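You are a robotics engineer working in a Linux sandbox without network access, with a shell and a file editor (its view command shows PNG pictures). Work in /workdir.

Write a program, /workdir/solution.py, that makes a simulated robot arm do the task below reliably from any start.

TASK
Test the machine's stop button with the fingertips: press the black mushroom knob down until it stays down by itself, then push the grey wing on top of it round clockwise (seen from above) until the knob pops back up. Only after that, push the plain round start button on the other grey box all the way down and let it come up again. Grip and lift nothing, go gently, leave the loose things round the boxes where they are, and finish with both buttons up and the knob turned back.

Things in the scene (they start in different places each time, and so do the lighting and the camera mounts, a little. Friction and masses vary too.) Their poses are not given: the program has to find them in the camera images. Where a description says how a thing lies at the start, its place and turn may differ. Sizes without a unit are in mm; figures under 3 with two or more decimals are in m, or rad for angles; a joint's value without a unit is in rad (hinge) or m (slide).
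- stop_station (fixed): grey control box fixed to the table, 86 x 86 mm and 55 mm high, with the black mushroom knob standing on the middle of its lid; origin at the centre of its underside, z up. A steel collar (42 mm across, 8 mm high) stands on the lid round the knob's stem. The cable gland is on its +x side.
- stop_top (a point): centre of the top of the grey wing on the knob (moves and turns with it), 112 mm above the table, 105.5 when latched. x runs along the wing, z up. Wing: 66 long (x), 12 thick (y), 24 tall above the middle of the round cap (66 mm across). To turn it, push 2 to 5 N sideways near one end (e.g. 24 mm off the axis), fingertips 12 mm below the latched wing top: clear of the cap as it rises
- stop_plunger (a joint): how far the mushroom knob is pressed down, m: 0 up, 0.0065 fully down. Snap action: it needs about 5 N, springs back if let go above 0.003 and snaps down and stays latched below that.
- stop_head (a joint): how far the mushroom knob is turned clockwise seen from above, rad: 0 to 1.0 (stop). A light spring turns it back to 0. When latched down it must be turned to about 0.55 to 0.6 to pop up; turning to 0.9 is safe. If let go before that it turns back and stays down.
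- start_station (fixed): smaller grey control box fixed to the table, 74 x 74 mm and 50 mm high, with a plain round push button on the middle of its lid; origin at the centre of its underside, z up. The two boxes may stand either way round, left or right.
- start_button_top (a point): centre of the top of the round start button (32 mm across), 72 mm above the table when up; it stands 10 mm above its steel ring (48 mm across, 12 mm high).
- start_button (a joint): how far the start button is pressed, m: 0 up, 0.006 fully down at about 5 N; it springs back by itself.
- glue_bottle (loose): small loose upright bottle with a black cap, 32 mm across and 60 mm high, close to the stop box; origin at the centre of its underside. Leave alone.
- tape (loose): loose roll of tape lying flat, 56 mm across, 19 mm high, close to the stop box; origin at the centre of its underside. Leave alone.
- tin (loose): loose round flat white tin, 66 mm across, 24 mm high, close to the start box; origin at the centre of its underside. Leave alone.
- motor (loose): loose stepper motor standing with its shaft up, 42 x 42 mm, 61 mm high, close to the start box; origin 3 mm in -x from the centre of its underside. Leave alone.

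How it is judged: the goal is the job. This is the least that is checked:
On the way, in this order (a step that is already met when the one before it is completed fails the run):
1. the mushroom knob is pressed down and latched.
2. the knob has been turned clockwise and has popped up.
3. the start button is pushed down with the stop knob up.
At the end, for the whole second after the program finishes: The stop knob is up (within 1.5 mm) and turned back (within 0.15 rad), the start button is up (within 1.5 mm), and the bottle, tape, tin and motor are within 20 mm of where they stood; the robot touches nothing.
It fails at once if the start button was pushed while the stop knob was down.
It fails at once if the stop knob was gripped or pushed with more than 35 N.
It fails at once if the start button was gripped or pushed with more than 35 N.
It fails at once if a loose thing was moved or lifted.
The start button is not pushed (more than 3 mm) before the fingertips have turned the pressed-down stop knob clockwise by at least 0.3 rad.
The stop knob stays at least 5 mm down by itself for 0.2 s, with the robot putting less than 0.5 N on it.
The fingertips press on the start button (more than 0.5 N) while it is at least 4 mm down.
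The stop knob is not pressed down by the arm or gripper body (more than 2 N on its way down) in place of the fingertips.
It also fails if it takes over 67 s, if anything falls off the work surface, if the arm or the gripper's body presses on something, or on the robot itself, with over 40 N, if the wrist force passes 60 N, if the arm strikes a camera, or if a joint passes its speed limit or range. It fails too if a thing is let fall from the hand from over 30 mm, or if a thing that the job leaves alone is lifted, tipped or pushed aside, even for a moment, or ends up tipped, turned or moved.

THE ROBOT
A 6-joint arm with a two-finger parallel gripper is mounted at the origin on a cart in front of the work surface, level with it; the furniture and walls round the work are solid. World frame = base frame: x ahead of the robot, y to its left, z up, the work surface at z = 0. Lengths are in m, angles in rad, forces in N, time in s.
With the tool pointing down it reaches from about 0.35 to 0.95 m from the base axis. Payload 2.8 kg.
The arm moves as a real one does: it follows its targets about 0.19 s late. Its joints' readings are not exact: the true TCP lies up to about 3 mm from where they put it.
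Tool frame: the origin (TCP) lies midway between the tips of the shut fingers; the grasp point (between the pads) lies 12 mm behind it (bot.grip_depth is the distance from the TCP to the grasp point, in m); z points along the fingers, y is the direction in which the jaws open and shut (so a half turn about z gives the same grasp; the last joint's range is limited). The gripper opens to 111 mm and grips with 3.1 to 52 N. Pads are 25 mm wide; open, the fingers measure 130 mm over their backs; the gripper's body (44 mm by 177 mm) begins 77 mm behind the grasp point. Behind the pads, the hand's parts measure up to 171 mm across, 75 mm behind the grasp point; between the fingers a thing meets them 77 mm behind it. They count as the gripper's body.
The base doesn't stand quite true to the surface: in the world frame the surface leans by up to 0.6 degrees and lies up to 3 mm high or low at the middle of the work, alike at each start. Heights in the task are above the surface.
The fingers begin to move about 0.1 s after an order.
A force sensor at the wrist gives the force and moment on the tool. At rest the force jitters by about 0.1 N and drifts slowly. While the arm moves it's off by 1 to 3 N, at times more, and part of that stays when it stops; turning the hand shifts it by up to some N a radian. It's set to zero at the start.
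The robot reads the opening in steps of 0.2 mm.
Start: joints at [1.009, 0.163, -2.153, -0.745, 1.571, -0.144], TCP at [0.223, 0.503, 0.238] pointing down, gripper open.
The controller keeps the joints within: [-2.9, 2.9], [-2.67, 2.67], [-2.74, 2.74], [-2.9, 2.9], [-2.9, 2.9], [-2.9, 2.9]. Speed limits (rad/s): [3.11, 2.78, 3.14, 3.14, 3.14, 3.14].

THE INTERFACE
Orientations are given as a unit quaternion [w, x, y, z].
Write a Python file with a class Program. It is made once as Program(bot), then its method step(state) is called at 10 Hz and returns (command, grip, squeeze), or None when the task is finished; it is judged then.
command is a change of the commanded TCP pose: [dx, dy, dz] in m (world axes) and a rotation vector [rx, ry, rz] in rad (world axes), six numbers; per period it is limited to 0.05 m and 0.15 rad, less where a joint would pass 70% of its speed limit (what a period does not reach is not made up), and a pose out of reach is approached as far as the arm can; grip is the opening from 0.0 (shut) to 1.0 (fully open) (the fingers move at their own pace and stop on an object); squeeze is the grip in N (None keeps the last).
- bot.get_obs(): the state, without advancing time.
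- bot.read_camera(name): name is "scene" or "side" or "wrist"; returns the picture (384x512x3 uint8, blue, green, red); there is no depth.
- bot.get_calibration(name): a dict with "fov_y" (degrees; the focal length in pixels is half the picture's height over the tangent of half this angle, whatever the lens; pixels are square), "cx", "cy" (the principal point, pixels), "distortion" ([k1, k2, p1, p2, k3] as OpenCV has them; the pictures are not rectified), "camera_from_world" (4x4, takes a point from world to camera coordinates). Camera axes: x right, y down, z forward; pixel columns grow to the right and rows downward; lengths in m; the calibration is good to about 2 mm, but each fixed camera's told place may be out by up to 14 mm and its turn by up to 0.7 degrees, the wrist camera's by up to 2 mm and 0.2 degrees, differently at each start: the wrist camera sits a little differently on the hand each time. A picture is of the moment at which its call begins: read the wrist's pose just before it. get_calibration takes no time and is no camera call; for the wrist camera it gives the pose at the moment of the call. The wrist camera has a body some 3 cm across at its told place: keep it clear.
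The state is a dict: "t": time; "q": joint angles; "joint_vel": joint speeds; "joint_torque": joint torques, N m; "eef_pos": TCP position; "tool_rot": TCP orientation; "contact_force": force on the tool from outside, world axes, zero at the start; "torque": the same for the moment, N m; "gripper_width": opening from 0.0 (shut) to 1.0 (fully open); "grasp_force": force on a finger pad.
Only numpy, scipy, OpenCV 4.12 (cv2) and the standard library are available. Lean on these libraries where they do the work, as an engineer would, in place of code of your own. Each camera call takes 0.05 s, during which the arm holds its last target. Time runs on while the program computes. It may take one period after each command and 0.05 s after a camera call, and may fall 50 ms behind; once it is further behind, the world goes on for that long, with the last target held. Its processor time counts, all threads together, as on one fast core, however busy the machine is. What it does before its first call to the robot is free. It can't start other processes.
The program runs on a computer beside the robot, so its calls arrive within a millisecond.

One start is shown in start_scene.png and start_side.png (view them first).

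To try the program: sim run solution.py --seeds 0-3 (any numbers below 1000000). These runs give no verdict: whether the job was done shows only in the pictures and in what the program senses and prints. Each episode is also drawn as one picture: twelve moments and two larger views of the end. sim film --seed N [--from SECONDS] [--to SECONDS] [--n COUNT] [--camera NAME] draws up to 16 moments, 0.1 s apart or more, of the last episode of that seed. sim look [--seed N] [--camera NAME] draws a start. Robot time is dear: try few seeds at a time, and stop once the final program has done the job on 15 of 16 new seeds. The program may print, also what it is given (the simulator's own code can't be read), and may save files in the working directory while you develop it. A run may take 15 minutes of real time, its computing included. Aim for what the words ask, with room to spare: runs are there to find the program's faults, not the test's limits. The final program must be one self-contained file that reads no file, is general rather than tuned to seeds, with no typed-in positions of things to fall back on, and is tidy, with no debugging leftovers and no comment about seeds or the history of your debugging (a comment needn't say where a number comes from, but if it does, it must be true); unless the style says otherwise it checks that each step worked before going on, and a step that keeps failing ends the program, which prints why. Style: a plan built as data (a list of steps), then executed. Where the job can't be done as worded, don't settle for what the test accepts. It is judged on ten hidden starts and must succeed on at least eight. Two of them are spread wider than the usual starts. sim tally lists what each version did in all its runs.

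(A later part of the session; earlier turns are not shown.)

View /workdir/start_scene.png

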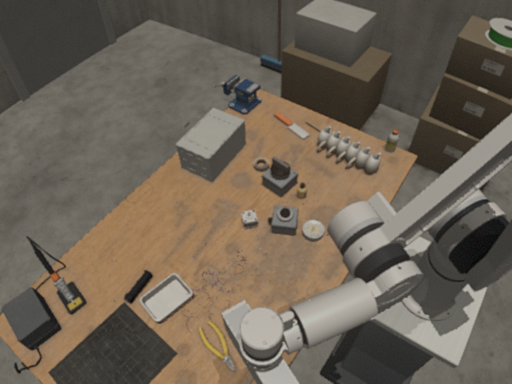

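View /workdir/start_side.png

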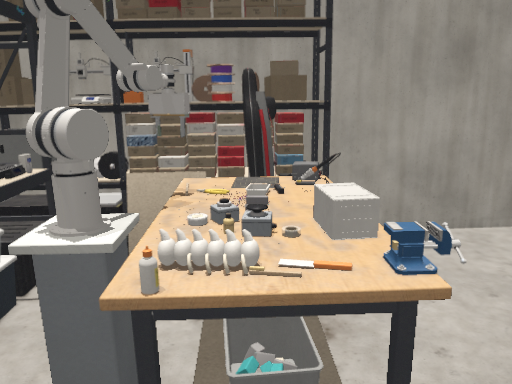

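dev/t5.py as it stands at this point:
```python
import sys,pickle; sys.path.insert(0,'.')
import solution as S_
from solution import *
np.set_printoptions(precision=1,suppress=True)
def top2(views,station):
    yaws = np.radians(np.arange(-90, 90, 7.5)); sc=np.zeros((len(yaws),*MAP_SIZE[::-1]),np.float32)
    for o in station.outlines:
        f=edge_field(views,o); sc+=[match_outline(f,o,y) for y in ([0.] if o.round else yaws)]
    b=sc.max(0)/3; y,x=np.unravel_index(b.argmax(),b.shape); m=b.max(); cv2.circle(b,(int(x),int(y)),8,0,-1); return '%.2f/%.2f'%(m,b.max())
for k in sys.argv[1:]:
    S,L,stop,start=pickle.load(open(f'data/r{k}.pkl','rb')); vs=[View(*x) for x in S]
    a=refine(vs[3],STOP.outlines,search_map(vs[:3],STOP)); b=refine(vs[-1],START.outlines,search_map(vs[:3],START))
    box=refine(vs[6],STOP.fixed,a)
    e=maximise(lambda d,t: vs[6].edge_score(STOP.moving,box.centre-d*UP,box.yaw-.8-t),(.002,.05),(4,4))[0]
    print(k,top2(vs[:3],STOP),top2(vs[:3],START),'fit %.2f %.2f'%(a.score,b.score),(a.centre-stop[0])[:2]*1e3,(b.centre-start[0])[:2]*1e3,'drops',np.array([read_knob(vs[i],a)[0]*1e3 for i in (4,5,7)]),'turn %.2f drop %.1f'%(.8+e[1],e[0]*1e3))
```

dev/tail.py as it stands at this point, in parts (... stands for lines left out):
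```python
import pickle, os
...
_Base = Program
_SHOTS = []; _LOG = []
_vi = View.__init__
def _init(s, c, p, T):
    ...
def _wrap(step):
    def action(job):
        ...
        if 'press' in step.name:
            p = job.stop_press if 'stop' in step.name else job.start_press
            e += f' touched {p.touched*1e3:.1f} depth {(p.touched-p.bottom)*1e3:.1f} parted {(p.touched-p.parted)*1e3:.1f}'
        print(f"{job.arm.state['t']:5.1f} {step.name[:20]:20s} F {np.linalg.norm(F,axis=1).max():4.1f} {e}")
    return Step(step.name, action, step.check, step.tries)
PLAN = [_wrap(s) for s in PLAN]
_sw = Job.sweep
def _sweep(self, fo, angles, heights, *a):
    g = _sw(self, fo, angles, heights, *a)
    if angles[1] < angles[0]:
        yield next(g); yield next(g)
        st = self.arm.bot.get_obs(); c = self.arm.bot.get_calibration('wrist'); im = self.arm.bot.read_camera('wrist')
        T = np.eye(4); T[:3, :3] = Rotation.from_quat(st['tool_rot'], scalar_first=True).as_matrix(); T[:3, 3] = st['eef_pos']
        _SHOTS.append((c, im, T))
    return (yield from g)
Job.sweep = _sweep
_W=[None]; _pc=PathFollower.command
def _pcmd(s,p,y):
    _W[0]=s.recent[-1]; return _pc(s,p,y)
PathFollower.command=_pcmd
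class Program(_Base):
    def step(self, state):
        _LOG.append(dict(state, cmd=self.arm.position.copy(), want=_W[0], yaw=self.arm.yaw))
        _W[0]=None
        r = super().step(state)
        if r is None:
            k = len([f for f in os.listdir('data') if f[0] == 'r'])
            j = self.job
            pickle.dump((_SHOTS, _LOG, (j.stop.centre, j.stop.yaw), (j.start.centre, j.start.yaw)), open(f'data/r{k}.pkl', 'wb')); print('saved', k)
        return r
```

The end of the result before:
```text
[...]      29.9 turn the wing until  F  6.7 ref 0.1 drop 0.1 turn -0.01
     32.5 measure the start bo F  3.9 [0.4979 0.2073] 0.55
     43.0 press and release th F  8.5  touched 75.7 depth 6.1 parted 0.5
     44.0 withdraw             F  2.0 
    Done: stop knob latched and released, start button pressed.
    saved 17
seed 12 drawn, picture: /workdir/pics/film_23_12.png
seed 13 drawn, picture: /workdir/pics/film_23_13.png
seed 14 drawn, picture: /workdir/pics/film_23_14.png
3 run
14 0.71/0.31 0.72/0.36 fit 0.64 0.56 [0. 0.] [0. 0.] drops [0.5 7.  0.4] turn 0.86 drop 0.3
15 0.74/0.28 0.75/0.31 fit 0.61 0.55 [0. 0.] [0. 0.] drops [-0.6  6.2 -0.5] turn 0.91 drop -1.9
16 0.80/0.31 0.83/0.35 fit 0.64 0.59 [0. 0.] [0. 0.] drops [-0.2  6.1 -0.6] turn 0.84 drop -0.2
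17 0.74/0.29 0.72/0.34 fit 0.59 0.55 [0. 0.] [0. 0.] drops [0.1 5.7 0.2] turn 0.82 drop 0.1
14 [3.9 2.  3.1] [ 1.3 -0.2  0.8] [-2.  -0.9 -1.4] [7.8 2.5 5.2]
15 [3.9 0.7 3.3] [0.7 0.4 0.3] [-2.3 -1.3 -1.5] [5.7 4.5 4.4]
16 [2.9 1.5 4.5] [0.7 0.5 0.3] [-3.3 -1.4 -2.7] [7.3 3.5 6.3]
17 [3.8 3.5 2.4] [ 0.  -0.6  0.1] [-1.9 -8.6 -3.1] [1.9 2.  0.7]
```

```bash
cd /workdir; python3 - <<'E'
import pickle,numpy as np
np.set_printoptions(precision=1,suppress=True,linewidth=200)
S,L,_,_=pickle.load(open(f'/workdir/data/r15.pkl','rb'))
for l in [l for l in L if l['want'] is not None][14:42]: print('%.1f'%l['t'],'yaw %.2f z %.2f'%(l['yaw'],l['eef_pos'][2]*1e3),(l['eef_pos']-l['want'])*1e3,l['contact_force'])
for l in L[-32:-12]: print('%.1f z %.2f'%(l['t'],l['eef_pos'][2]*1e3),l['contact_force'])
E
sed -n 1,75p solution.py; sed -n '/the arm$/,$p' solution.py; awk 'length>110' solution.py
```

```text
25.1 yaw 0.93 z 97.22 [ 0.2 -0.3  0.6] [ 0.8 -3.7  1.6]
25.2 yaw 0.89 z 97.05 [-0.3 -0.3  0.2] [-0.1 -4.5  3.2]
25.3 yaw 0.85 z 96.89 [-0.6 -0.1 -0.2] [-0.  -3.5  2.9]
25.4 yaw 0.81 z 97.00 [-0.7 -0.  -0.4] [-1.7 -3.9  2.9]
25.5 yaw 0.77 z 97.36 [-0.6  0.1 -0.3] [-1.2 -5.2  3. ]
25.6 yaw 0.73 z 97.79 [-0.5  0.1 -0.1] [ 0.1 -4.5 -0. ]
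25.7 yaw 0.69 z 98.19 [-0.5  0.2  0. ] [ 0.2 -3.1  0.4]
25.8 yaw 0.65 z 98.05 [-1.1  0.3 -0.4] [-0.2 -2.8  1.6]
25.9 yaw 0.61 z 97.94 [-1.7  0.5 -0.8] [-0.8 -2.4  0.8]
26.0 yaw 0.57 z 97.78 [-2.4  0.6 -1.2] [-0.3 -1.7  0.5]
26.1 yaw 0.53 z 97.56 [-3.2  0.7 -1.7] [-1.  -1.7  0.1]
26.2 yaw 0.49 z 97.39 [-3.9  0.7 -2.1] [-1.3 -1.5  1.2]
26.3 yaw 0.45 z 97.93 [-3.3  0.7 -1.8] [-2.2 -0.1  1.6]
26.4 yaw 0.41 z 98.62 [-2.4  0.6 -1.4] [-2.5  1.2  0.8]
26.5 yaw 0.37 z 99.44 [-1.3  0.4 -0.9] [-0.8  0.7 -0.4]
26.6 yaw 0.33 z 100.03 [-0.7  0.2 -0.6] [-1.3  1.1 -1.5]
26.7 yaw 0.29 z 100.55 [-0.2  0.1 -0.3] [-1.6 -1.  -1.5]
26.8 yaw 0.29 z 100.89 [-0.   0.  -0.2] [-1.6 -0.6 -2. ]
26.9 yaw 0.35 z 101.40 [0.7 0.4 0.3] [-2.7  0.6 -2.4]
27.1 yaw 0.42 z 104.39 [3.8 1.8 3.3] [-5.2 -0.9 -3.9]
27.1 yaw 0.49 z 105.35 [4.9 3.3 4.2] [-6.8 -2.1 -5.3]
27.2 yaw 0.55 z 105.47 [5.7 4.5 4.4] [-6.3 -2.9 -4.9]
27.4 yaw 0.62 z 105.29 [5.7 4.4 4.2] [-4.2  2.9 -0.1]
27.4 yaw 0.69 z 105.39 [5.1 3.6 4.3] [-4.2  2.2  1. ]
27.6 yaw 0.75 z 105.39 [4.  2.2 4.3] [-3.4  0.5  0.6]
27.6 yaw 0.82 z 105.40 [2.9 0.9 4.3] [-2.1 -0.2 -1.6]
27.8 yaw 0.89 z 105.20 [ 2.2 -0.3  4.1] [-1.5  0.8  0.2]
27.9 yaw 0.95 z 104.23 [ 1.4 -1.   3.1] [ 1.3 -0.4  0.8]
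39.1 z 70.23 [3.1 0.7 4.2]
39.2 z 70.14 [3.2 0.5 4.4]
39.4 z 70.02 [3.5 0.8 4.3]
39.5 z 69.91 [ 3.5 -0.5  4.4]
39.5 z 69.81 [ 3.6 -0.4  4.6]
39.6 z 69.73 [ 3.7 -0.2  4.8]
39.8 z 69.60 [ 3.5 -0.   4.8]
39.9 z 69.48 [ 3.6 -0.2  4.5]
40.0 z 69.38 [ 2.6 -0.4  6.3]
40.0 z 69.42 [ 1.3 -0.7  7.9]
40.1 z 69.40 [ 1.4 -0.7  7.8]
40.2 z 69.41 [ 1.2 -0.8  8. ]
40.4 z 69.42 [ 1.3 -0.6  7.8]
40.5 z 69.40 [ 1.3 -0.9  7.6]
40.5 z 69.56 [ 0.9 -1.1  5.1]
40.6 z 70.10 [3.7 0.3 4.4]
40.8 z 71.40 [3.2 0.3 2.9]
40.9 z 73.38 [ 0.9 -0.4  2.3]
41.0 z 74.89 [ 1.3 -1.1  1.9]
41.0 z 75.91 [ 0.6  0.  -0.3]
"""Test a machine's stop button with the shut fingertips, then press its start button.

Both boxes are found by matching their known outlines to wrist camera pictures. Heights are
found by touch. The job is the list PLAN at the end of the file: each step has an action and
a check, and a step that keeps failing ends the program with the reason printed.

Units are m, rad, N and s. Whatever moves the arm is a generator of one command per period.
"""
from collections import deque
from dataclasses import dataclass
from itertools import product
from typing import Callable

import cv2
import numpy as np
from scipy.ndimage import map_coordinates
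from scipy.optimize import minimize
from scipy.spatial.transform import Rotation

PERIOD = 0.1
UP = np.array([0.0, 0.0, 1.0])

# The hand, in the tool frame.
SQUEEZE = 20.0
FINGER_HALF_WIDTH = 0.011
HAND_BOXES = [((-0.013, 0.013), (-0.012, 0.012), (-0.090, 0.0)),
              ((-0.022, 0.022), (-0.090, 0.090), (-0.120, -0.085))]

# Free motion.
TRAVEL_SPEED = 0.35
TRAVEL_TURN_RATE = 1.5
APPROACH_SPEED = 0.08
SETTLE_TIME = 0.4
CLEAR_HEIGHT = 0.15             # fingertips pass over everything in the work area
MID_REACH = 0.55
BUMP_FORCE = 10.0

# Following a slow path.
LAG_PERIODS = 2
TRIM_GAIN = 0.3
TRIM_LIMIT = 0.008

# Looking.
SURVEY_HEIGHT = 0.35
SURVEY_ROWS = (0.54, 0.60)      # x of the sweep, for the first and the second try
SURVEY_STOPS = (0.2, 0.0, -0.2)
MAP_ORIGIN, MAP_CELL, MAP_SIZE = np.array([0.33, -0.42]), 0.003, (160, 280)
MIN_SURVEY_SCORE = 0.42
MIN_FIT_SCORE = 0.28
EDGE_INSET = 0.001              # lids and round parts look this much smaller than they are
SLANT_OFFSET = 0.12             # how far the camera stands aside to see the knob's height

# Pressing.
HOVER = 0.015                   # more than the errors in the table's and the arm's height
SEEK_SPEED = 0.006
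CREEP_SPEED = 0.001             # the arm follows late and the buttons' end stops are stiff
RELEASE_SPEED = 0.008
TOUCH_FORCE = 1.0
END_STOP_JUMP = 1.5             # near the end of the stroke, a sudden rise marks the end stop,
END_STOP_FORCE = 8.0            # and so does a force well above the spring's
PRESS_FORCE_LIMIT = 18.0
STROKE_TOLERANCE = 0.0025

# Turning.
WING_THICKNESS = 0.012
PUSH_RADIUS = 0.024
PUSH_LEAD = 0.1                 # the hand turns this far ahead, to touch the wing near its end
PUSH_DEPTHS = (0.014, 0.006)    # below the latched wing's top, as the turn begins and ends
ENTRY_ANGLE = -0.4              # the fingertips come down this far short of the wing
TURN_ANGLES = (0.80, 0.90)      # for the first and the second try
TURN_RATE = 0.4
RETURN_RATE = 0.7
TURN_FORCE_LIMIT = 18.0
TURNED_BACK = 0.1

# ---------------------------------------------------------------- the arm

@dataclass(frozen=True)
class Press:
    """Fingertip heights during a press."""
    touched: float              # on first feeling the button
    bottom: float               # at its end stop
    parted: float               # on last feeling it on the way up


class Arm:
    """Moves the hand, pointing down, and keeps track of its commanded pose."""

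    def __init__(self, bot):
        self.bot = bot
        self.state = bot.get_obs()
        self.position = np.array(self.state["eef_pos"], float)
        self.rotation = Rotation.from_quat(self.state["tool_rot"], scalar_first=True)
        self.yaw = np.arctan2(*self.rotation.apply([1, 0, 0])[1::-1])
        self.force_zero = np.zeros(3)
        world_from_camera = np.linalg.inv(bot.get_calibration("wrist")["camera_from_world"])
        self.camera_ahead = (world_from_camera[:3, 3] - self.position) @ heading(self.yaw)

    @property
    def force(self):
        return self.state["contact_force"] - self.force_zero

    @property
    def height(self):
        return self.state["eef_pos"][2]

    def command(self, position, yaw):
        rotation = Rotation.from_euler("xz", [np.pi, yaw])
        change = np.r_[position - self.position, (rotation * self.rotation.inv()).as_rotvec()]
        self.position, self.rotation, self.yaw = np.array(position), rotation, yaw
        return change

    def wait(self, duration):
        for _ in range(round(duration / PERIOD)):
            yield np.zeros(6)

    def zero_force(self):
        samples = []
        for command in self.wait(0.3):
            yield command
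            samples.append(self.state["contact_force"])
        self.force_zero = np.mean(samples, axis=0)

    def move(self, position, yaw, speed=TRAVEL_SPEED, settle=SETTLE_TIME, guarded=True):
        """Go in a straight line, easing in and out; if guarded, fail on bumping into something."""
        start, start_yaw, start_force = self.position, self.yaw, self.force
        duration = 1.5 * max(np.linalg.norm(position - start) / speed,
                             abs(yaw - start_yaw) / TRAVEL_TURN_RATE, 0.25)
        for u in np.linspace(0, 1, int(np.ceil(duration / PERIOD)) + 1)[1:]:
            share = u * u * (3 - 2 * u)
            yield self.command(start + share * (position - start), start_yaw + share * (yaw - start_yaw))
            require(not guarded or np.linalg.norm(self.force - start_force) < BUMP_FORCE,
                    "the hand bumped into something")
        yield from self.wait(settle)

    def rise(self, settle=0.0):
        if self.position[2] < CLEAR_HEIGHT - 1e-3:
            yield from self.move(np.append(self.position[:2], CLEAR_HEIGHT), self.yaw,
                                 speed=2 * APPROACH_SPEED, settle=settle, guarded=False)

    def descend_to(self, position, yaw):
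        """Travel above a place at the clear height, then come straight down to it."""
        yield from self.move(np.append(position[:2], CLEAR_HEIGHT), yaw, settle=0.1)
        yield from self.move(position, yaw, speed=APPROACH_SPEED)

    def look(self):
        state = self.bot.get_obs()
        world_from_tool = np.eye(4)
        world_from_tool[:3, :3] = Rotation.from_quat(state["tool_rot"], scalar_first=True).as_matrix()
        world_from_tool[:3, 3] = state["eef_pos"]
        calibration = self.bot.get_calibration("wrist")
        return View(calibration, self.bot.read_camera("wrist"), world_from_tool)

    def under_camera(self, place, yaw):
        """Where the fingertips go to put the camera straight above a place on the table."""
        return place - self.camera_ahead * heading(yaw) + CLEAR_HEIGHT * UP

    def nudge(self, speed):
        return self.command(self.position + speed * PERIOD * UP, self.yaw)

    def press(self, station, centre, yaw):
        """Feel for a button, press it to its end stop and come off it slowly."""
        yield from self.descend_to(centre + (station.top + HOVER) * UP, yaw)
        yield from self.zero_force()

        felt = []
        while len(felt) < 2:
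            require(self.position[2] > station.top - HOVER, f"the {station.name} was not felt")
            yield self.nudge(-SEEK_SPEED)
            felt = felt + [self.height] if self.force[2] > TOUCH_FORCE else []
        touched = felt[0]

        forces = [self.force[2]]
        while (touched - self.height < station.stroke - STROKE_TOLERANCE
               or forces[-1] < min(np.median(forces[-10:]) + END_STOP_JUMP, END_STOP_FORCE)):
            require(np.linalg.norm(self.force) < PRESS_FORCE_LIMIT, f"the {station.name} does not give way")
            require(touched - self.position[2] < 2.5 * station.stroke, f"the {station.name} has no end stop")
            yield self.nudge(-CREEP_SPEED)
            forces.append(self.force[2])

        bottom = parted = self.height
        while self.height < touched + 0.002:
            require(self.position[2] < touched + HOVER, "the arm does not rise")
            yield self.nudge(RELEASE_SPEED)
            bottom = min(bottom, self.height)
            if self.force[2] > TOUCH_FORCE:
                parted = self.height
        return Press(touched, bottom, parted)


class PathFollower:
    """Holds the fingertips on a slow path, which joint friction would let them leave by some mm."""

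    def __init__(self, arm):
        self.arm = arm
        self.trim = np.zeros(3)
        self.recent = deque([arm.position] * LAG_PERIODS, maxlen=LAG_PERIODS)

    def command(self, position, yaw):
        error = self.recent[0] - self.arm.state["eef_pos"]
        self.trim = np.clip(self.trim + TRIM_GAIN * error, -TRIM_LIMIT, TRIM_LIMIT)
        self.recent.append(position)
        return self.arm.command(position + self.trim, yaw)


# ---------------------------------------------------------------- the job

class Job:
    """The actions and checks that the plan is made of, and what they have found out so far."""

    def __init__(self, arm):
        self.arm = arm
        self.attempt = 0
        self.stop = self.start = None       # sightings
        self.knob_up = None                 # the drop read from the untouched knob
        self.knob_drop = self.knob_turn = 0.0
        self.stop_press = self.start_press = None

    # Finding the stations.

    def survey(self):
        views = []
        for y in SURVEY_STOPS:
            yield from self.arm.move(np.array([SURVEY_ROWS[self.attempt], y, SURVEY_HEIGHT]), 0.0)
            views.append(self.arm.look())
        self.stop, self.start = search_map(views, STOP), search_map(views, START)

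    def check_survey(self):
        for station, seen in ((STOP, self.stop), (START, self.start)):
            require(seen.score > MIN_SURVEY_SCORE, f"the {station.name} was not found (score {seen.score:.2f})")
        require(np.linalg.norm(self.stop.centre - self.start.centre) > 0.08, "both boxes were seen in one place")

    def measure(self, station, seen, yaw):
        """Look from straight above, where an error in height does not shift the centre."""
        yield from self.arm.move(self.arm.under_camera(seen.centre, yaw), yaw)
        return refine(self.arm.look(), station.outlines, seen)

    def measure_stop(self):
        self.stop = yield from self.measure(STOP, self.stop, self.knob_yaw)

    def check_stop_measured(self):
        require(self.stop.score > MIN_FIT_SCORE, f"the stop box fits badly (score {self.stop.score:.2f})")

    def measure_start(self):
        # With the camera to one side the fingertips stay as far from the base as the button is.
        yaw = nearest_half_turn(self.start.bearing + np.pi / 2, self.arm.yaw)
        self.start = yield from self.measure(START, self.start, yaw)

    def check_start_measured(self):
        require(self.start.score > MIN_FIT_SCORE, f"the start box fits badly (score {self.start.score:.2f})")

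    # The stop knob.

    @property
    def knob_yaw(self):
        """The hand's yaw that turns the narrow side of the shut fingers towards the wing."""
        return nearest_half_turn(self.stop.yaw + np.pi / 2, self.stop.bearing + 0.2)

    def view_knob(self):
        """Read the knob from a slant along its wing, the same each time."""
        yaw = self.knob_yaw
        places = [self.arm.under_camera(self.stop.centre + side * SLANT_OFFSET * heading(self.stop.yaw), yaw)
                  for side in (-1, 1)]
        yield from self.arm.rise()
        yield from self.arm.move(min(places, key=lambda p: abs(np.linalg.norm(p[:2]) - MID_REACH)), yaw)
        return read_knob(self.arm.look(), self.stop)

    def note_knob_up(self):
        self.knob_up, self.knob_turn = yield from self.view_knob()

    def update_knob(self):
        drop, self.knob_turn = yield from self.view_knob()
        self.knob_drop = drop - self.knob_up

    def check_knob_up(self):
        require(self.knob_drop < STOP.stroke / 2, f"the knob is still {self.knob_drop * 1e3:.1f} mm down")
        require(abs(self.knob_turn) < TURNED_BACK, f"the knob stands turned by {self.knob_turn:.2f} rad")

    def press_stop(self):
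        self.stop_press = yield from self.arm.press(STOP, self.stop.centre, self.knob_yaw)
        yield from self.update_knob()

    def check_latched(self):
        require(self.knob_drop > STOP.stroke / 2, f"the knob stays only {self.knob_drop * 1e3:.1f} mm down")

    def beside_wing(self, angle, height):
        """The hand's pose that lays the fingers against the wing turned clockwise by the angle."""
        yaw = self.knob_yaw - angle
        offset = PUSH_RADIUS * heading(yaw + np.pi / 2) - (WING_THICKNESS / 2 + FINGER_HALF_WIDTH) * heading(yaw)
        return self.stop.centre + offset + height * UP, yaw - PUSH_LEAD

    def sweep(self, follower, angles, heights, rate, force_limit=np.inf):
        """Carry the fingers round the knob's axis, unless it resists; return the angle reached."""
        count = int(np.ceil(abs(angles[1] - angles[0]) / (rate * PERIOD))) + 1
        for angle, height in zip(np.linspace(*angles, count), np.linspace(*heights, count)):
            yield follower.command(*self.beside_wing(angle, height))
            if np.linalg.norm(self.arm.force) > force_limit:
                break
        return angle

    def turn_wing(self):
        # The knob rises as it turns: the fingertips rise too, or their friction would hold it down.
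        low, high = self.stop_press.bottom - np.array(PUSH_DEPTHS)
        yield from self.arm.descend_to(*self.beside_wing(ENTRY_ANGLE, low))
        yield from self.arm.zero_force()
        follower = PathFollower(self.arm)
        reached = yield from self.sweep(follower, (ENTRY_ANGLE, TURN_ANGLES[self.attempt]), (low, high),
                                        TURN_RATE, TURN_FORCE_LIMIT)
        # Lead the wing back rather than let it snap.
        yield from self.sweep(follower, (reached, ENTRY_ANGLE / 2), (high, high), RETURN_RATE)
        yield from self.arm.wait(LAG_PERIODS * PERIOD)
        yield from self.update_knob()

    # The start button.

    def press_start(self):
        self.start_press = yield from self.arm.press(START, self.start.centre, self.arm.yaw)

    def check_start_pressed(self):
        press = self.start_press
        depth, lag = press.touched - press.bottom, press.touched - press.parted
        require(depth > START.stroke - STROKE_TOLERANCE, f"the start button went only {depth * 1e3:.1f} mm down")
        require(lag < START.stroke / 2, f"the start button stayed {lag * 1e3:.1f} mm down")

    def withdraw(self):
        yield from self.arm.rise()
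        yield from self.arm.wait(SETTLE_TIME)

    def check_clear(self):
        require(self.arm.height > CLEAR_HEIGHT - 0.01, "the hand has not risen clear")


@dataclass(frozen=True)
class Step:
    name: str
    action: Callable
    check: Callable
    tries: int = 2


PLAN = [
    Step("find both boxes", Job.survey, Job.check_survey),
    Step("measure the stop box", Job.measure_stop, Job.check_stop_measured),
    Step("note how the knob looks when up", Job.note_knob_up, Job.check_knob_up),
    Step("press the stop knob until it latches", Job.press_stop, Job.check_latched),
    Step("turn the wing until the knob pops up", Job.turn_wing, Job.check_knob_up),
    Step("measure the start box", Job.measure_start, Job.check_start_measured),
    Step("press and release the start button", Job.press_start, Job.check_start_pressed),
    Step("withdraw", Job.withdraw, Job.check_clear),
]


class Program:
    def __init__(self, bot):
        cv2.setNumThreads(1)
        self.arm = Arm(bot)
        self.job = Job(self.arm)
        self.commands = self.execute(PLAN)

    def execute(self, plan):
        for step in plan:
            for attempt in range(step.tries):
                self.job.attempt = attempt
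                try:
                    yield from step.action(self.job)
                    step.check(self.job)
                    break
                except StepFailed as reason:
                    print(f"'{step.name}' failed, try {attempt + 1} of {step.tries}: {reason}")
                    yield from self.job.withdraw()
            else:
                print(f"Stopped: could not {step.name}.")
                return
        print("Done: stop knob latched and released, start button pressed.")

    def step(self, state):
        self.arm.state = state
        command = next(self.commands, None)
        return None if command is None else (command, 0.0, SQUEEZE)
            require(seen.score > MIN_SURVEY_SCORE, f"the {station.name} was not found (score {seen.score:.2f})")
        require(np.linalg.norm(self.stop.centre - self.start.centre) > 0.08, "both boxes were seen in one place")
        offset = PUSH_RADIUS * heading(yaw + np.pi / 2) - (WING_THICKNESS / 2 + FINGER_HALF_WIDTH) * heading(yaw)
        require(depth > START.stroke - STROKE_TOLERANCE, f"the start button went only {depth * 1e3:.1f} mm down")
```

```bash
cd /workdir; python3 - <<'E'
s=open('solution.py').read()
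def rep(a,b):
    global s
    assert s.count(a)==1,a
    s=s.replace(a,b)
rep("TRAVEL_TURN_RATE = 1.5","TRAVEL_TURN_RATE = 1.2")
rep("MIN_SURVEY_SCORE = 0.42","MIN_SURVEY_SCORE = 0.45")
rep("BUMP_FORCE = 10.0\n","BUMP_FORCE = 10.0\nARRIVAL_TOLERANCE = 0.008\n")
rep('''        self.position = np.array(self.state["eef_pos"], float)
        self.rotation = Rotation.from_quat(self.state["tool_rot"], scalar_first=True)
        self.yaw = np.arctan2(*self.rotation.apply([1, 0, 0])[1::-1])
        self.force_zero''','''        self.adopt_measured_pose()
        self.force_zero''')
rep('''    @property
    def force(self):''','''    def adopt_measured_pose(self):
        self.position = np.array(self.state["eef_pos"], float)
        self.rotation = Rotation.from_quat(self.state["tool_rot"], scalar_first=True)
        x, y, _ = self.rotation.apply([1, 0, 0])
        self.yaw = np.arctan2(y, x)

    @property
    def force(self):''')
rep("def move(self, position, yaw, speed=TRAVEL_SPEED, settle=SETTLE_TIME, guarded=True):","def glide(self, position, yaw, speed=TRAVEL_SPEED, guarded=True):")
a=s.index("        yield from self.wait(settle)"); b=s.index("    def look(self)")
s=s[:a]+'''
    def move(self, position, yaw, speed=TRAVEL_SPEED):
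        """Glide to a pose, come to rest and make sure of being there."""
        yield from self.glide(position, yaw, speed)
        yield from self.wait(SETTLE_TIME)
        miss = np.linalg.norm(self.state["eef_pos"] - position)
        if miss > ARRIVAL_TOLERANCE:
            self.adopt_measured_pose()
            raise StepFailed(f"the hand stopped {miss * 1e3:.0f} mm from its target")

    def rise(self):
        if self.position[2] < CLEAR_HEIGHT - 1e-3:
            yield from self.glide(np.append(self.position[:2], CLEAR_HEIGHT), self.yaw,
                                  2 * APPROACH_SPEED, guarded=False)

    def descend_to(self, position, yaw):
        """Travel above a place at the clear height, then come straight down to it."""
        yield from self.glide(np.append(position[:2], CLEAR_HEIGHT), yaw)
        yield from self.wait(PERIOD)
        yield from self.move(position, yaw, APPROACH_SPEED)

'''+s[b:]
a=s.index("class PathFollower"); b=s.index("# ---------------------------------------------------------------- the job")
s=s[:a].rstrip('\n')+'''

    def follow(self, poses, force_limit=np.inf):
        """Take one pose a period, until the force passes the limit; return the last one's index.

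        Joint friction lets the fingertips stray some mm from a slow path, so their error against
        the path, allowing for the arm's lag, is fed back.
        """
        trim = np.zeros(3)
        for index, (position, yaw) in enumerate(poses):
            due, _ = poses[max(index - LAG_PERIODS, 0)]
            trim = np.clip(trim + TRIM_GAIN * (due - self.state["eef_pos"]), -TRIM_LIMIT, TRIM_LIMIT)
            yield self.command(position + trim, yaw)
            if np.linalg.norm(self.force) > force_limit:
                break
        return index


'''+s[b:]
rep("from collections import deque\n","")
a=s.index("    def sweep(self"); b=s.index("    def turn_wing")
s=s[:a]+'''    def sweep(self, angles, heights, rate, force_limit=np.inf):
        """Carry the fingers round the knob's axis, unless it resists; return the angle reached."""
        count = int(np.ceil(abs(angles[1] - angles[0]) / (rate * PERIOD))) + 1
        angles, heights = np.linspace(*angles, count), np.linspace(*heights, count)
        last = yield from self.arm.follow(list(map(self.beside_wing, angles, heights)), force_limit)
        return angles[last]

'''+s[b:]
rep("        follower = PathFollower(self.arm)\n","")
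rep("self.sweep(follower, (ENTRY","self.sweep((ENTRY");rep("self.sweep(follower, (reached","self.sweep((reached")
rep("        yaw = nearest_half_turn(self.start.bearing + np.pi / 2, self.arm.yaw)\n","        yaw = self.start.bearing + np.copysign(np.pi / 2, self.arm.yaw - self.start.bearing)\n")
rep('''            require(seen.score > MIN_SURVEY_SCORE, f"the {station.name} was not found (score {seen.score:.2f})")
        require(np.linalg.norm(self.stop.centre - self.start.centre) > 0.08, "both boxes were seen in one place")
''','''            require(seen.score > MIN_SURVEY_SCORE, f"no {station.name} in sight (score {seen.score:.2f})")
        apart = np.linalg.norm(self.stop.centre - self.start.centre)
        require(apart > 0.08, "both boxes were seen in one place")
''')
rep('''        offset = PUSH_RADIUS * heading(yaw + np.pi / 2) - (WING_THICKNESS / 2 + FINGER_HALF_WIDTH) * heading(yaw)
''','''        standoff = WING_THICKNESS / 2 + FINGER_HALF_WIDTH
        offset = PUSH_RADIUS * heading(yaw + np.pi / 2) - standoff * heading(yaw)
''')
rep('''f"the start button went only {depth * 1e3:.1f} mm down")''','''f"the button went only {depth * 1e3:.1f} mm down")''')
rep('''f"the start button stayed {lag''','''f"the button stayed {lag''')
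open('solution.py','w').write(s)
t=open('dev/tail.py').read()
t=t.replace("self, fo, angles","self, angles")
a=t.index("_W=[None]"); b=t.index("class Program(_Base)")
t=t[:a]+'''_W=[None]; _M=[]; _mv=Arm.move
def _move(s,p,*a):
    yield from _mv(s,p,*a); _M.append(np.linalg.norm(s.state['eef_pos']-p)*1e3)
Arm.move=_move
'''+t[b:]
t=t.replace("print('saved', k)","print('saved', k, 'worst arrival %.1f'%max(_M))")
open('dev/tail.py','w').write(t)
E
cat solution.py dev/tail.py > dev/logged.py; sim run dev/logged.py --seeds 13-15; python3 dev/t5.py 18 19 20
```

```text
seed 13: ran (43.71 s, 0.16 s of it while the program computed)
  peaks (forces smoothed over 0.04 s; joint_speed as a share of its limit): {'wrist_N': 9.24, 'joint_speed': 0.31}
  printed:
      5.1 find both boxes      F  4.3 [0.525 0.006] -0.39 0.74 | [0.516 0.192] 0.75
      7.2 measure the stop box F  3.0 [0.5208 0.0064] -0.39 0.61
      8.2 note how the knob lo F  3.0 ref -0.9 drop 0.0 turn 0.00
     21.1 press the stop knob  F  7.9 ref -0.9 drop 7.1 turn 0.00 touched 113.8 depth 6.7 parted 6.5
     30.3 turn the wing until  F  5.2 ref -0.9 drop 0.3 turn 0.00
     31.9 measure the start bo F  3.6 [0.514  0.1938] 0.55
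     41.3 press and release th F  9.3  touched 74.5 depth 5.1 parted 1.4
     42.4 withdraw             F  2.4 
    Done: stop knob latched and released, start button pressed.
    saved 18 worst arrival 3.3
seed 14: ran (45.62 s, 0.17 s of it while the program computed)
  peaks (forces smoothed over 0.04 s; joint_speed as a share of its limit): {'wrist_N': 8.2, 'joint_speed': 0.38}
  printed:
      5.1 find both boxes      F  3.8 [ 0.615 -0.231] 0.52 0.74 | [0.498 0.207] 0.72
      7.1 measure the stop box F  2.6 [ 0.6171 -0.2311] 0.59 0.58
      8.2 note how the knob lo F  1.8 ref 0.2 drop 0.0 turn -0.01
     20.8 press the stop knob  F  5.6 ref 0.2 drop 5.5 turn -0.01 touched 111.0 depth 6.5 parted 6.5
     30.1 turn the wing until  F  5.0 ref 0.2 drop 0.0 turn -0.01
     32.8 measure the start bo F  3.6 [0.4979 0.2073] 0.55
     43.2 press and release th F  8.3  touched 75.7 depth 6.1 parted 2.0
     44.3 withdraw             F  2.1 
    Done: stop knob latched and released, start button pressed.
    saved 19 worst arrival 2.7
seed 15: ran (46.24 s, 0.19 s of it while the program computed)
  peaks (forces smoothed over 0.04 s; joint_speed as a share of its limit): {'wrist_N': 10.7, 'joint_speed': 0.28}
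  printed:
      5.1 find both boxes      F  3.4 [0.51  0.228] -0.79 0.75 | [ 0.567 -0.246] 0.83
      7.6 measure the stop box F  3.5 [0.5052 0.2271] -0.80 0.59
      8.6 note how the knob lo F  3.8 ref -1.6 drop 0.0 turn 0.00
     21.2 press the stop knob  F  5.2 ref -1.6 drop 7.5 turn 0.03 touched 115.6 depth 6.6 parted 6.6
     30.4 turn the wing until  F  3.4 ref -1.6 drop 0.5 turn -0.00
     32.7 measure the start bo F  2.7 [ 0.5643 -0.2469] 0.59
     43.7 press and release th F 11.3  touched 71.1 depth 5.8 parted 0.7
     44.9 withdraw             F  2.0 
    Done: stop knob latched and released, start button pressed.
    saved 20 worst arrival 2.2
seed 13 drawn, picture: /workdir/pics/film_26_13.png
seed 14 drawn, picture: /workdir/pics/film_26_14.png
seed 15 drawn, picture: /workdir/pics/film_26_15.png
3 run
18 0.74/0.28 0.75/0.31 fit 0.61 0.55 [0. 0.] [0. 0.] drops [-0.9  6.2 -0.6] turn 0.90 drop -1.6
19 0.74/0.29 0.72/0.34 fit 0.58 0.55 [0. 0.] [0. 0.] drops [0.2 5.6 0.2] turn 0.79 drop 0.5
20 0.75/0.29 0.83/0.35 fit 0.59 0.59 [0. 0.] [0. 0.] drops [-1.6  5.9 -1.1] turn 0.81 drop -2.5
```

```bash
cd /workdir; python3 - <<'E'
s=open('solution.py').read()
def rep(a,b):
    global s
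    assert s.count(a)==1,a
    s=s.replace(a,b)
rep('''            yield self.nudge(RELEASE_SPEED)
            bottom = min(bottom, self.height)
            if self.force[2] > TOUCH_FORCE:
                parted = self.height
''','''            height_before, was_touching = self.height, self.force[2] > TOUCH_FORCE
            yield self.nudge(RELEASE_SPEED)
            bottom = min(bottom, self.height)
            if was_touching:
                parted = (height_before + self.height) / 2
''')
rep("# on last feeling it on the way up","# on losing touch with it on the way up")
open('solution.py','w').write(s)
E
sim run solution.py --seeds 100-107
```

```text
seed 100: ran (45.33 s, 0.13 s of it while the program computed)
  peaks (forces smoothed over 0.04 s; joint_speed as a share of its limit): {'wrist_N': 10.4, 'joint_speed': 0.33}
  printed:
    Done: stop knob latched and released, start button pressed.
seed 101: ran (43.83 s, 0.13 s of it while the program computed)
  peaks (forces smoothed over 0.04 s; joint_speed as a share of its limit): {'wrist_N': 10.25, 'joint_speed': 0.43}
  printed:
    Done: stop knob latched and released, start button pressed.
seed 102: ran (45.45 s, 0.15 s of it while the program computed)
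  peaks (forces smoothed over 0.04 s; joint_speed as a share of its limit): {'wrist_N': 10.23, 'joint_speed': 0.24}
  printed:
    Done: stop knob latched and released, start button pressed.
seed 103: ran (45.43 s, 0.12 s of it while the program computed)
  peaks (forces smoothed over 0.04 s; joint_speed as a share of its limit): {'wrist_N': 9.35, 'joint_speed': 0.41}
  printed:
    Done: stop knob latched and released, start button pressed.
seed 104: ran (44.85 s, 0.25 s of it while the program computed)
  peaks (forces smoothed over 0.04 s; joint_speed as a share of its limit): {'wrist_N': 10.42, 'joint_speed': 0.26}
  printed:
    Done: stop knob latched and released, start button pressed.
seed 105: ran (46.4 s, 0.3 s of it while the program computed)
  peaks (forces smoothed over 0.04 s; joint_speed as a share of its limit): {'wrist_N': 11.8, 'joint_speed': 0.23}
  printed:
    Done: stop knob latched and released, start button pressed.
seed 106: ran (44.72 s, 0.22 s of it while the program computed)
  peaks (forces smoothed over 0.04 s; joint_speed as a share of its limit): {'wrist_N': 9.06, 'joint_speed': 0.35}
  printed:
    Done: stop knob latched and released, start button pressed.
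seed 107: ran (46.31 s, 0.21 s of it while the program computed)
  peaks (forces smoothed over 0.04 s; joint_speed as a share of its limit): {'wrist_N': 11.82, 'joint_speed': 0.3}
  printed:
    Done: stop knob latched and released, start button pressed.
seed 100 drawn, picture: /workdir/pics/film_34_100.png
seed 101 drawn, picture: /workdir/pics/film_34_101.png
seed 102 drawn, picture: /workdir/pics/film_34_102.png
seed 103 drawn, picture: /workdir/pics/film_34_103.png
seed 104 drawn, picture: /workdir/pics/film_34_104.png
seed 105 drawn, picture: /workdir/pics/film_34_105.png
seed 106 drawn, picture: /workdir/pics/film_34_106.png
seed 107 drawn, picture: /workdir/pics/film_34_107.png
8 run
```

```bash
cd /workdir; sim run solution.py --seeds 108-115 | grep -v drawn; sim film --seed 107 --from 14 --to 44 --n 16 --camera wrist
python3 - <<'E'
import cv2,glob,numpy as np
ims=[]
for s in range(100,116):
    im=cv2.imread(sorted(glob.glob(f'pics/film_*_{s}.png'),key=lambda f:int(f.split('_')[1]))[0]); c=im[675+130:675+340,600+170:600+450]
    c=cv2.resize(c,None,fx=1.7,fy=1.7,interpolation=cv2.INTER_CUBIC); cv2.putText(c,str(s),(5,25),0,.8,(0,255,255),2); ims.append(c)
cv2.imwrite('dev/v.png',np.vstack([np.hstack(ims[i:i+4]) for i in range(0,16,4)]))
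E
```

View /workdir/dev/v.png

```text
seed 108: ran (44.93 s, 0.23 s of it while the program computed)
  peaks (forces smoothed over 0.04 s; joint_speed as a share of its limit): {'wrist_N': 11.69, 'joint_speed': 0.28}
  printed:
    Done: stop knob latched and released, start button pressed.
seed 109: ran (45.41 s, 0.21 s of it while the program computed)
  peaks (forces smoothed over 0.04 s; joint_speed as a share of its limit): {'wrist_N': 10.57, 'joint_speed': 0.42}
  printed:
    Done: stop knob latched and released, start button pressed.
seed 110: ran (43.64 s, 0.24 s of it while the program computed)
  peaks (forces smoothed over 0.04 s; joint_speed as a share of its limit): {'wrist_N': 9.16, 'joint_speed': 0.48}
  printed:
    Done: stop knob latched and released, start button pressed.
seed 111: ran (49.44 s, 0.24 s of it while the program computed)
  peaks (forces smoothed over 0.04 s; joint_speed as a share of its limit): {'wrist_N': 11.9, 'joint_speed': 0.4}
  printed:
    Done: stop knob latched and released, start button pressed.
seed 112: ran (44.84 s, 0.24 s of it while the program computed)
  peaks (forces smoothed over 0.04 s; joint_speed as a share of its limit): {'wrist_N': 10.12, 'joint_speed': 0.3}
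  printed:
    Done: stop knob latched and released, start button pressed.
seed 113: ran (47.85 s, 0.15 s of it while the program computed)
  peaks (forces smoothed over 0.04 s; joint_speed as a share of its limit): {'wrist_N': 11.64, 'joint_speed': 0.52}
  printed:
    Done: stop knob latched and released, start button pressed.
seed 114: ran (45.44 s, 0.34 s of it while the program computed)
  peaks (forces smoothed over 0.04 s; joint_speed as a share of its limit): {'wrist_N': 9.83, 'joint_speed': 0.39}
  printed:
    Done: stop knob latched and released, start button pressed.
seed 115: ran (44.88 s, 0.18 s of it while the program computed)
  peaks (forces smoothed over 0.04 s; joint_speed as a share of its limit): {'wrist_N': 8.73, 'joint_speed': 0.4}
  printed:
    Done: stop knob latched and released, start button pressed.
8 run
picture: /workdir/pics/part_0_107.png
```

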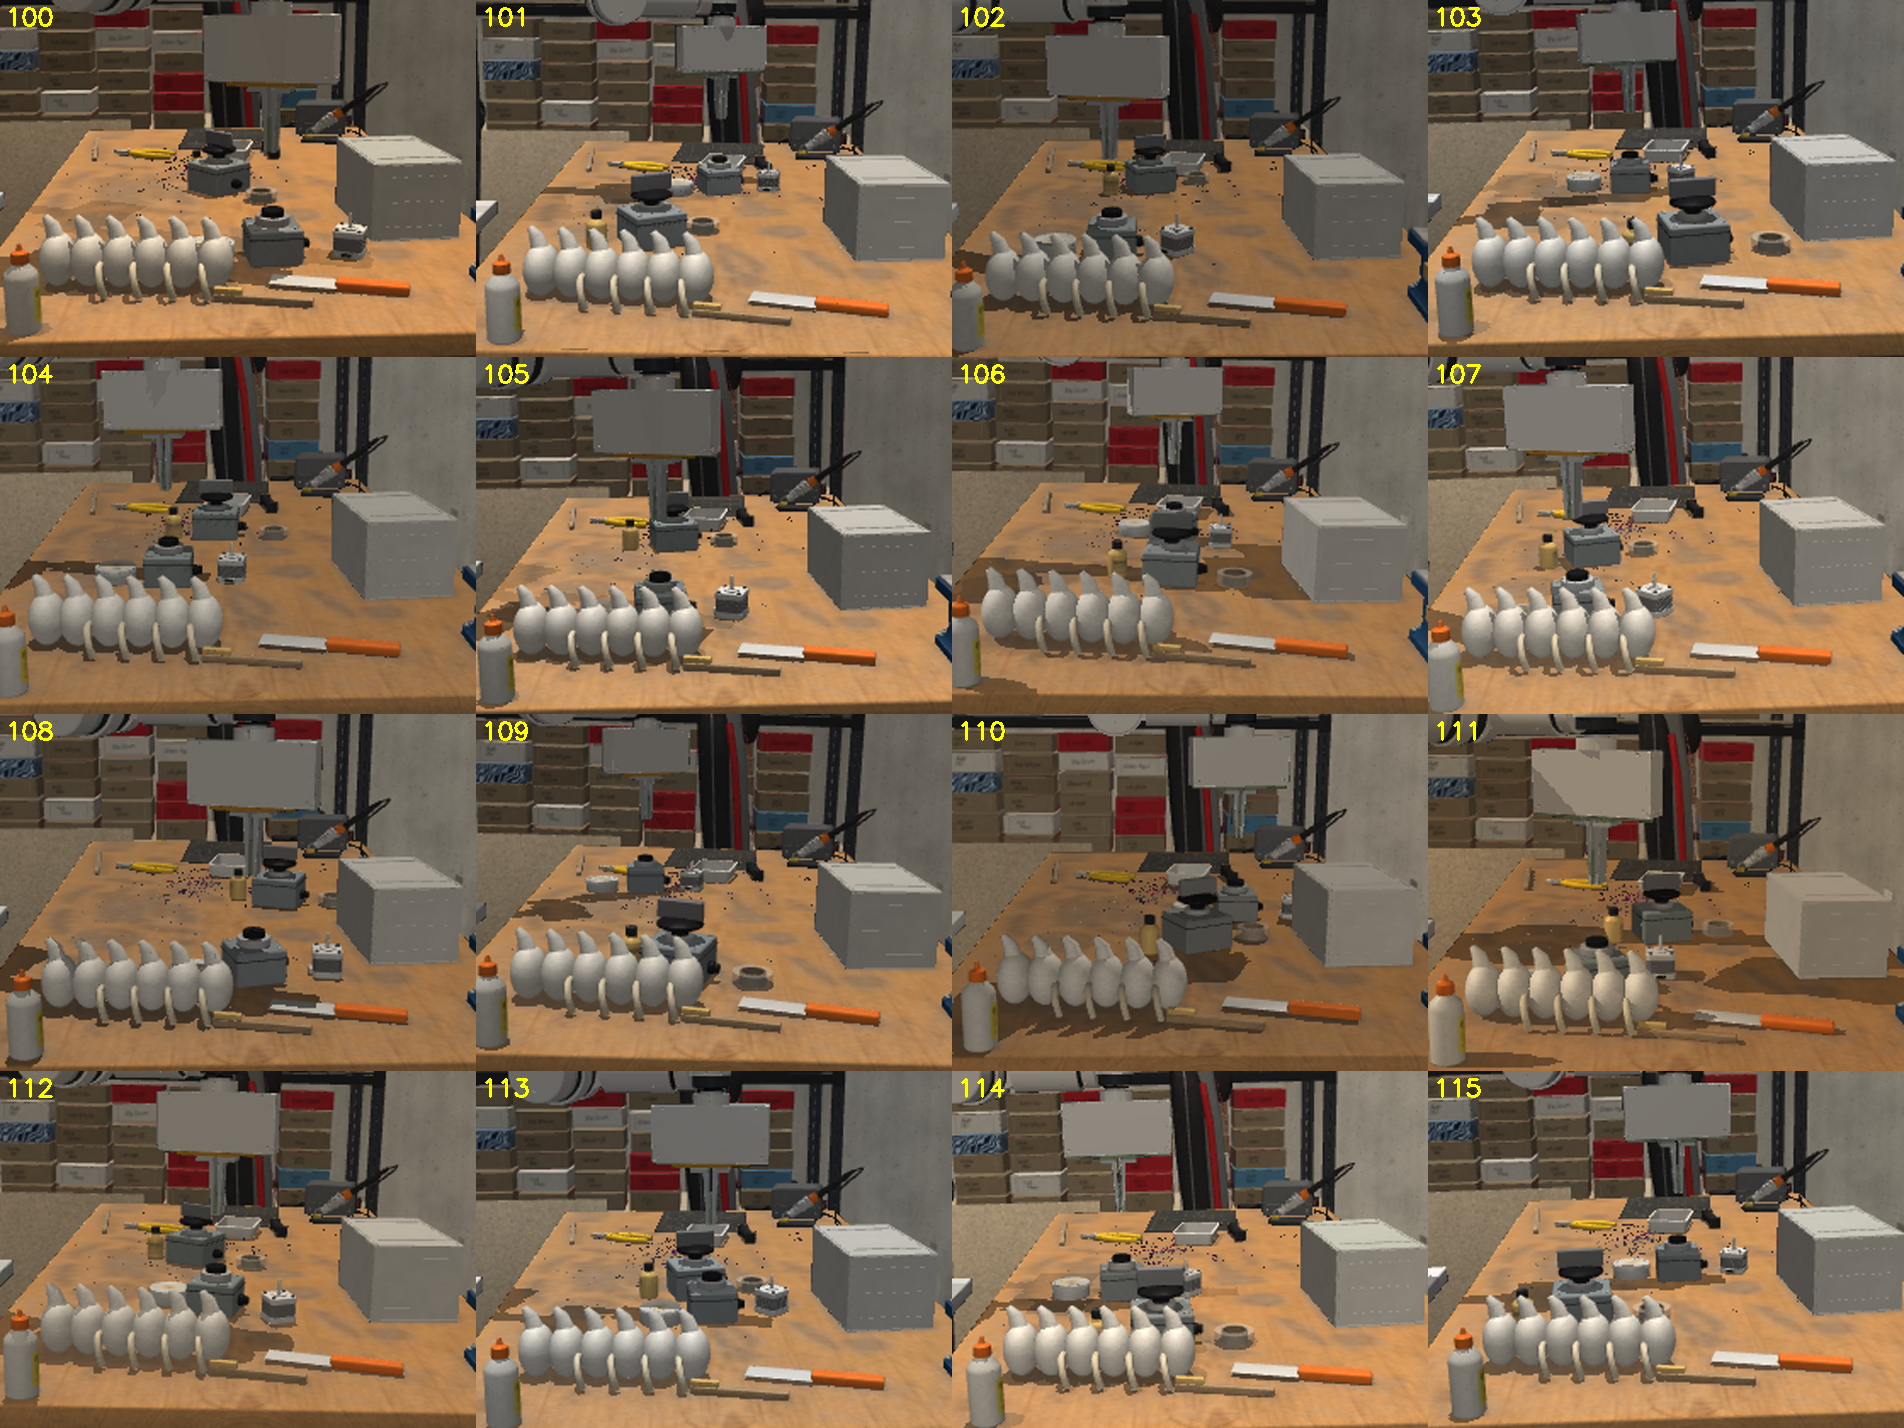

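```bash
cd /workdir; cat solution.py dev/tail.py > dev/logged.py; sim run dev/logged.py --seeds 111; python3 - <<'E'
import pickle,numpy as np
np.set_printoptions(precision=1,suppress=True,linewidth=200)
S,L,_,_=pickle.load(open(f'/workdir/data/r21.pkl','rb'))
for l in L[::3]:
    if 9.5<l['t']<22 or l['t']>33: print('%.1f z %.1f'%(l['t'],l['eef_pos'][2]*1e3),l['contact_force'])
E
```

View /workdir/pics/part_0_107.png

```text
seed 111: ran (49.33 s, 0.08 s of it while the program computed)
  peaks (forces smoothed over 0.04 s; joint_speed as a share of its limit): {'wrist_N': 10.83, 'joint_speed': 0.4}
  printed:
      5.1 find both boxes      F  3.1 [0.576 0.039] 0.26 0.73 | [ 0.477 -0.219] 0.68
      7.9 measure the stop box F  2.8 [0.5726 0.0378] 0.27 0.59
     12.4 note how the knob lo F  2.5 ref -3.0 drop 0.0 turn -0.00
     25.2 press the stop knob  F  5.4 ref -3.0 drop 8.2 turn -0.01 touched 113.7 depth 6.6 parted 6.3
     34.4 turn the wing until  F  7.2 ref -3.0 drop 1.1 turn -0.00
     36.0 measure the start bo F  3.9 [ 0.4737 -0.2232] 0.54
     46.9 press and release th F 10.9  touched 71.8 depth 5.7 parted 0.3
     48.0 withdraw             F  1.9 
    Done: stop knob latched and released, start button pressed.
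    saved 21 worst arrival 2.0
seed 111 drawn, picture: /workdir/pics/film_43_111.png
1 run
9.6 z 145.8 [-1.2 -0.8 -1.2]
9.9 z 146.0 [0.1 0.5 0.2]
10.2 z 146.2 [ 0.2 -1.3  2.1]
10.5 z 146.4 [1.3 1.5 1.1]
10.8 z 146.5 [-0.5 -1.1 -0.6]
11.1 z 146.7 [ 0.1 -0.5 -0.1]
11.4 z 146.8 [-0.8 -0.5  0.4]
11.7 z 146.9 [ 0.  -0.2  0.3]
12.0 z 147.2 [-0.1 -1.1  0.4]
12.3 z 150.1 [-0.4  0.   0.1]
12.6 z 151.3 [-0.7  0.6 -1. ]
12.9 z 154.8 [ 0.7 -2.   0.3]
13.2 z 152.3 [ 1.5 -0.1  1.5]
13.5 z 146.6 [-1.4  1.3 -0.1]
13.8 z 131.2 [ 0.5  0.2 -0.1]
14.1 z 128.2 [-0.4 -0.1  0.4]
14.4 z 127.9 [-0.  -0.1  0.3]
14.7 z 127.5 [-0.3  0.4  0.3]
15.0 z 125.0 [ 0.1 -0.1 -0.1]
15.3 z 123.3 [-0.  -0.2  0.1]
15.6 z 121.5 [-0.4 -0.9  0.1]
15.9 z 119.7 [-0.3 -0.4  0.3]
16.2 z 117.9 [-0.3 -0.1  0.2]
16.5 z 116.1 [-0.4 -0.1  0.1]
16.8 z 114.3 [-0.4  0.1 -0.3]
17.1 z 112.8 [-2.9 -0.   3.8]
17.4 z 111.7 [-0.  -0.4  1.2]
17.7 z 111.5 [-0.4 -0.1  1. ]
18.0 z 111.1 [-0.7 -0.4  0.5]
18.3 z 110.9 [-0.5 -0.1  0.2]
18.6 z 110.7 [-0.2 -0.1 -0.1]
18.9 z 110.0 [-0.  -0.1  0.1]
19.2 z 109.7 [-0.1 -0.2  0.1]
19.5 z 109.5 [-0.4 -0.2  0.1]
19.8 z 109.2 [-0.2 -0.2  0.2]
20.1 z 108.9 [-0.2 -0.2  0.5]
20.4 z 108.6 [-0.2 -0.6  0.3]
20.7 z 108.4 [-0.2 -0.6  0.5]
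21.0 z 108.2 [-0.3 -0.8  0.3]
21.3 z 107.9 [-0.1 -0.4  0.1]
21.6 z 107.6 [-0.2 -0.3  0.1]
21.9 z 107.4 [-0.1 -0.5  0.3]
33.1 z 112.0 [ 0.2  0.1 -0.1]
33.4 z 145.3 [ 0.2  0.9 -0.2]
33.7 z 148.0 [ 1.5  1.3 -0.8]
34.0 z 150.8 [-2.1  1.2 -0. ]
34.3 z 150.9 [-0.5 -0.5  0.3]
34.7 z 150.0 [-0.5  1.1 -0.3]
35.0 z 154.0 [-2.7  2.2  1.7]
35.3 z 154.0 [-0.1 -2.9 -1.2]
35.6 z 153.3 [0.2 0.2 2.5]
35.9 z 151.2 [-0.2 -0.5  0.2]
36.2 z 151.1 [1.2 0.8 0.2]
36.5 z 147.2 [-0.1 -1.  -0.7]
36.8 z 149.2 [-0.4  0.2 -0.1]
37.1 z 133.4 [-0.7 -0.4  0.5]
37.4 z 109.3 [-0.5 -0.3 -1.3]
37.7 z 91.5 [-0.9 -0.5  0.1]
38.0 z 88.1 [-0.2 -0.3  0.2]
38.3 z 88.3 [-0.3 -0.3  0.3]
38.6 z 87.1 [-0.9  0.1 -0.1]
38.9 z 85.7 [-0.8  0.1 -0. ]
39.2 z 83.7 [-0.1 -0.5  0. ]
39.5 z 82.0 [-0.3 -0.5  0.2]
39.8 z 80.3 [-0.4 -0.4  0.5]
40.1 z 78.6 [-0.3 -0.4  0.1]
40.4 z 76.8 [-0.1 -0.   0.5]
40.7 z 74.7 [-0.5  0.3  0. ]
41.0 z 73.0 [ 0.3 -0.1  0. ]
41.3 z 71.2 [-1.2  0.6  2.2]
41.6 z 70.0 [-1.7  0.4  3.1]
41.9 z 69.7 [-2.   1.3  3.2]
42.2 z 69.4 [-2.1  1.7  3.1]
42.5 z 69.1 [-2.2  1.4  3.6]
42.8 z 68.8 [-2.1  1.3  3.7]
43.1 z 68.5 [-2.3  1.3  4. ]
43.4 z 68.2 [-2.4  1.3  4.6]
43.7 z 67.9 [-2.6  1.8  4.5]
44.0 z 67.6 [-2.7  1.8  4.2]
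44.3 z 67.3 [-2.9  2.3  4.4]
44.6 z 67.0 [-2.4  3.   4.7]
44.9 z 66.7 [-2.2  3.2  4.8]
45.2 z 66.4 [-2.4  3.   5. ]
45.5 z 66.2 [-1.9  3.2  5.1]
45.8 z 66.1 [-4.4  4.6  8.8]
46.1 z 66.1 [-4.6  4.7  8.6]
46.4 z 69.1 [ 1.9 -1.2  3.5]
46.7 z 72.8 [-0.3 -0.  -0.4]
47.0 z 75.4 [-0.3 -0.3  0.2]
47.3 z 93.9 [ 0.6  0.5 -0.7]
47.6 z 138.2 [-0.3 -1.   0.1]
47.9 z 150.2 [-0.4 -0.2 -0.3]
```

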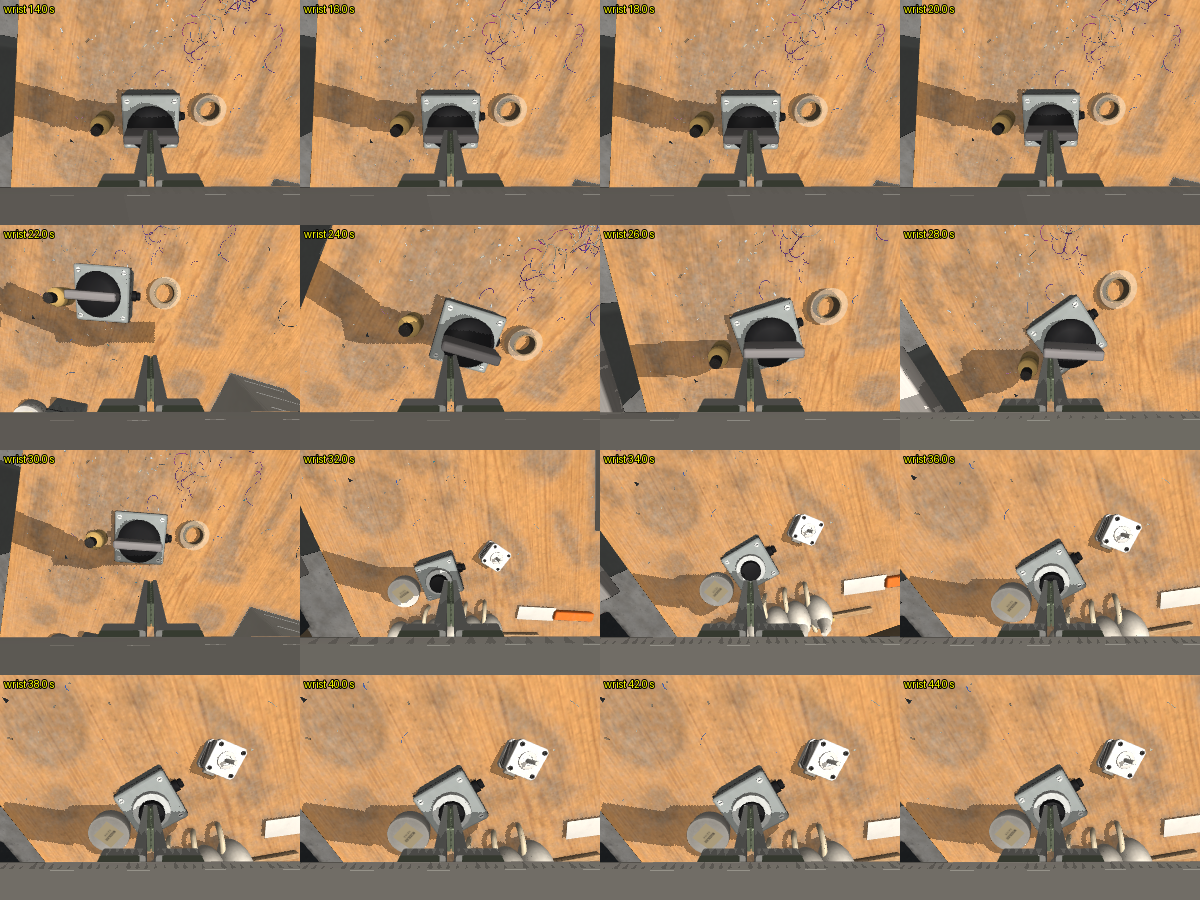

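```bash
cd /workdir; sim tally | tail -30; rm -rf __pycache__; grep -n -i -E "seed|debug|open\(|pickle" solution.py; wc -l solution.py
```

```text
version 1, dev/p0.py: 1 runs, on seeds 1; peak wrist force 0 N, highest fall 0 mm, largest shift of a thing to be left alone 0 mm
version 2, dev/p1.py: 3 runs, on seeds 1-3; peak wrist force 2 N, highest fall 0 mm, largest shift of a thing to be left alone 0 mm
version 3, dev/p2.py: 1 runs, on seeds 1; peak wrist force 31 N, highest fall 0 mm, largest shift of a thing to be left alone 0 mm
version 4, dev/logged.py: 3 runs, on seeds 2-4; peak wrist force 14 N, highest fall 0 mm, largest shift of a thing to be left alone 0 mm
version 5, dev/logged.py: 4 runs, on seeds 4-7; peak wrist force 19 N, highest fall 0 mm, largest shift of a thing to be left alone 0 mm
version 6, dev/logged.py: 4 runs, on seeds 6-9; peak wrist force 10 N, highest fall 0 mm, largest shift of a thing to be left alone 0 mm
version 7, dev/logged.py: 3 runs, on seeds 7,10-11; peak wrist force 11 N, highest fall 0 mm, largest shift of a thing to be left alone 0 mm
version 8, dev/logged.py: 4 runs, on seeds 7,12-14; peak wrist force 10 N, highest fall 0 mm, largest shift of a thing to be left alone 0 mm
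version 9, dev/logged.py: 3 runs, on seeds 13-15; peak wrist force 11 N, highest fall 0 mm, largest shift of a thing to be left alone 0 mm
version 10, solution.py as it stands: 16 runs, on seeds 100-115; peak wrist force 12 N, highest fall 0 mm, largest shift of a thing to be left alone 0 mm
version 11, dev/logged.py: 1 runs, on seeds 111; peak wrist force 11 N, highest fall 0 mm, largest shift of a thing to be left alone 0 mm
604 solution.py
```

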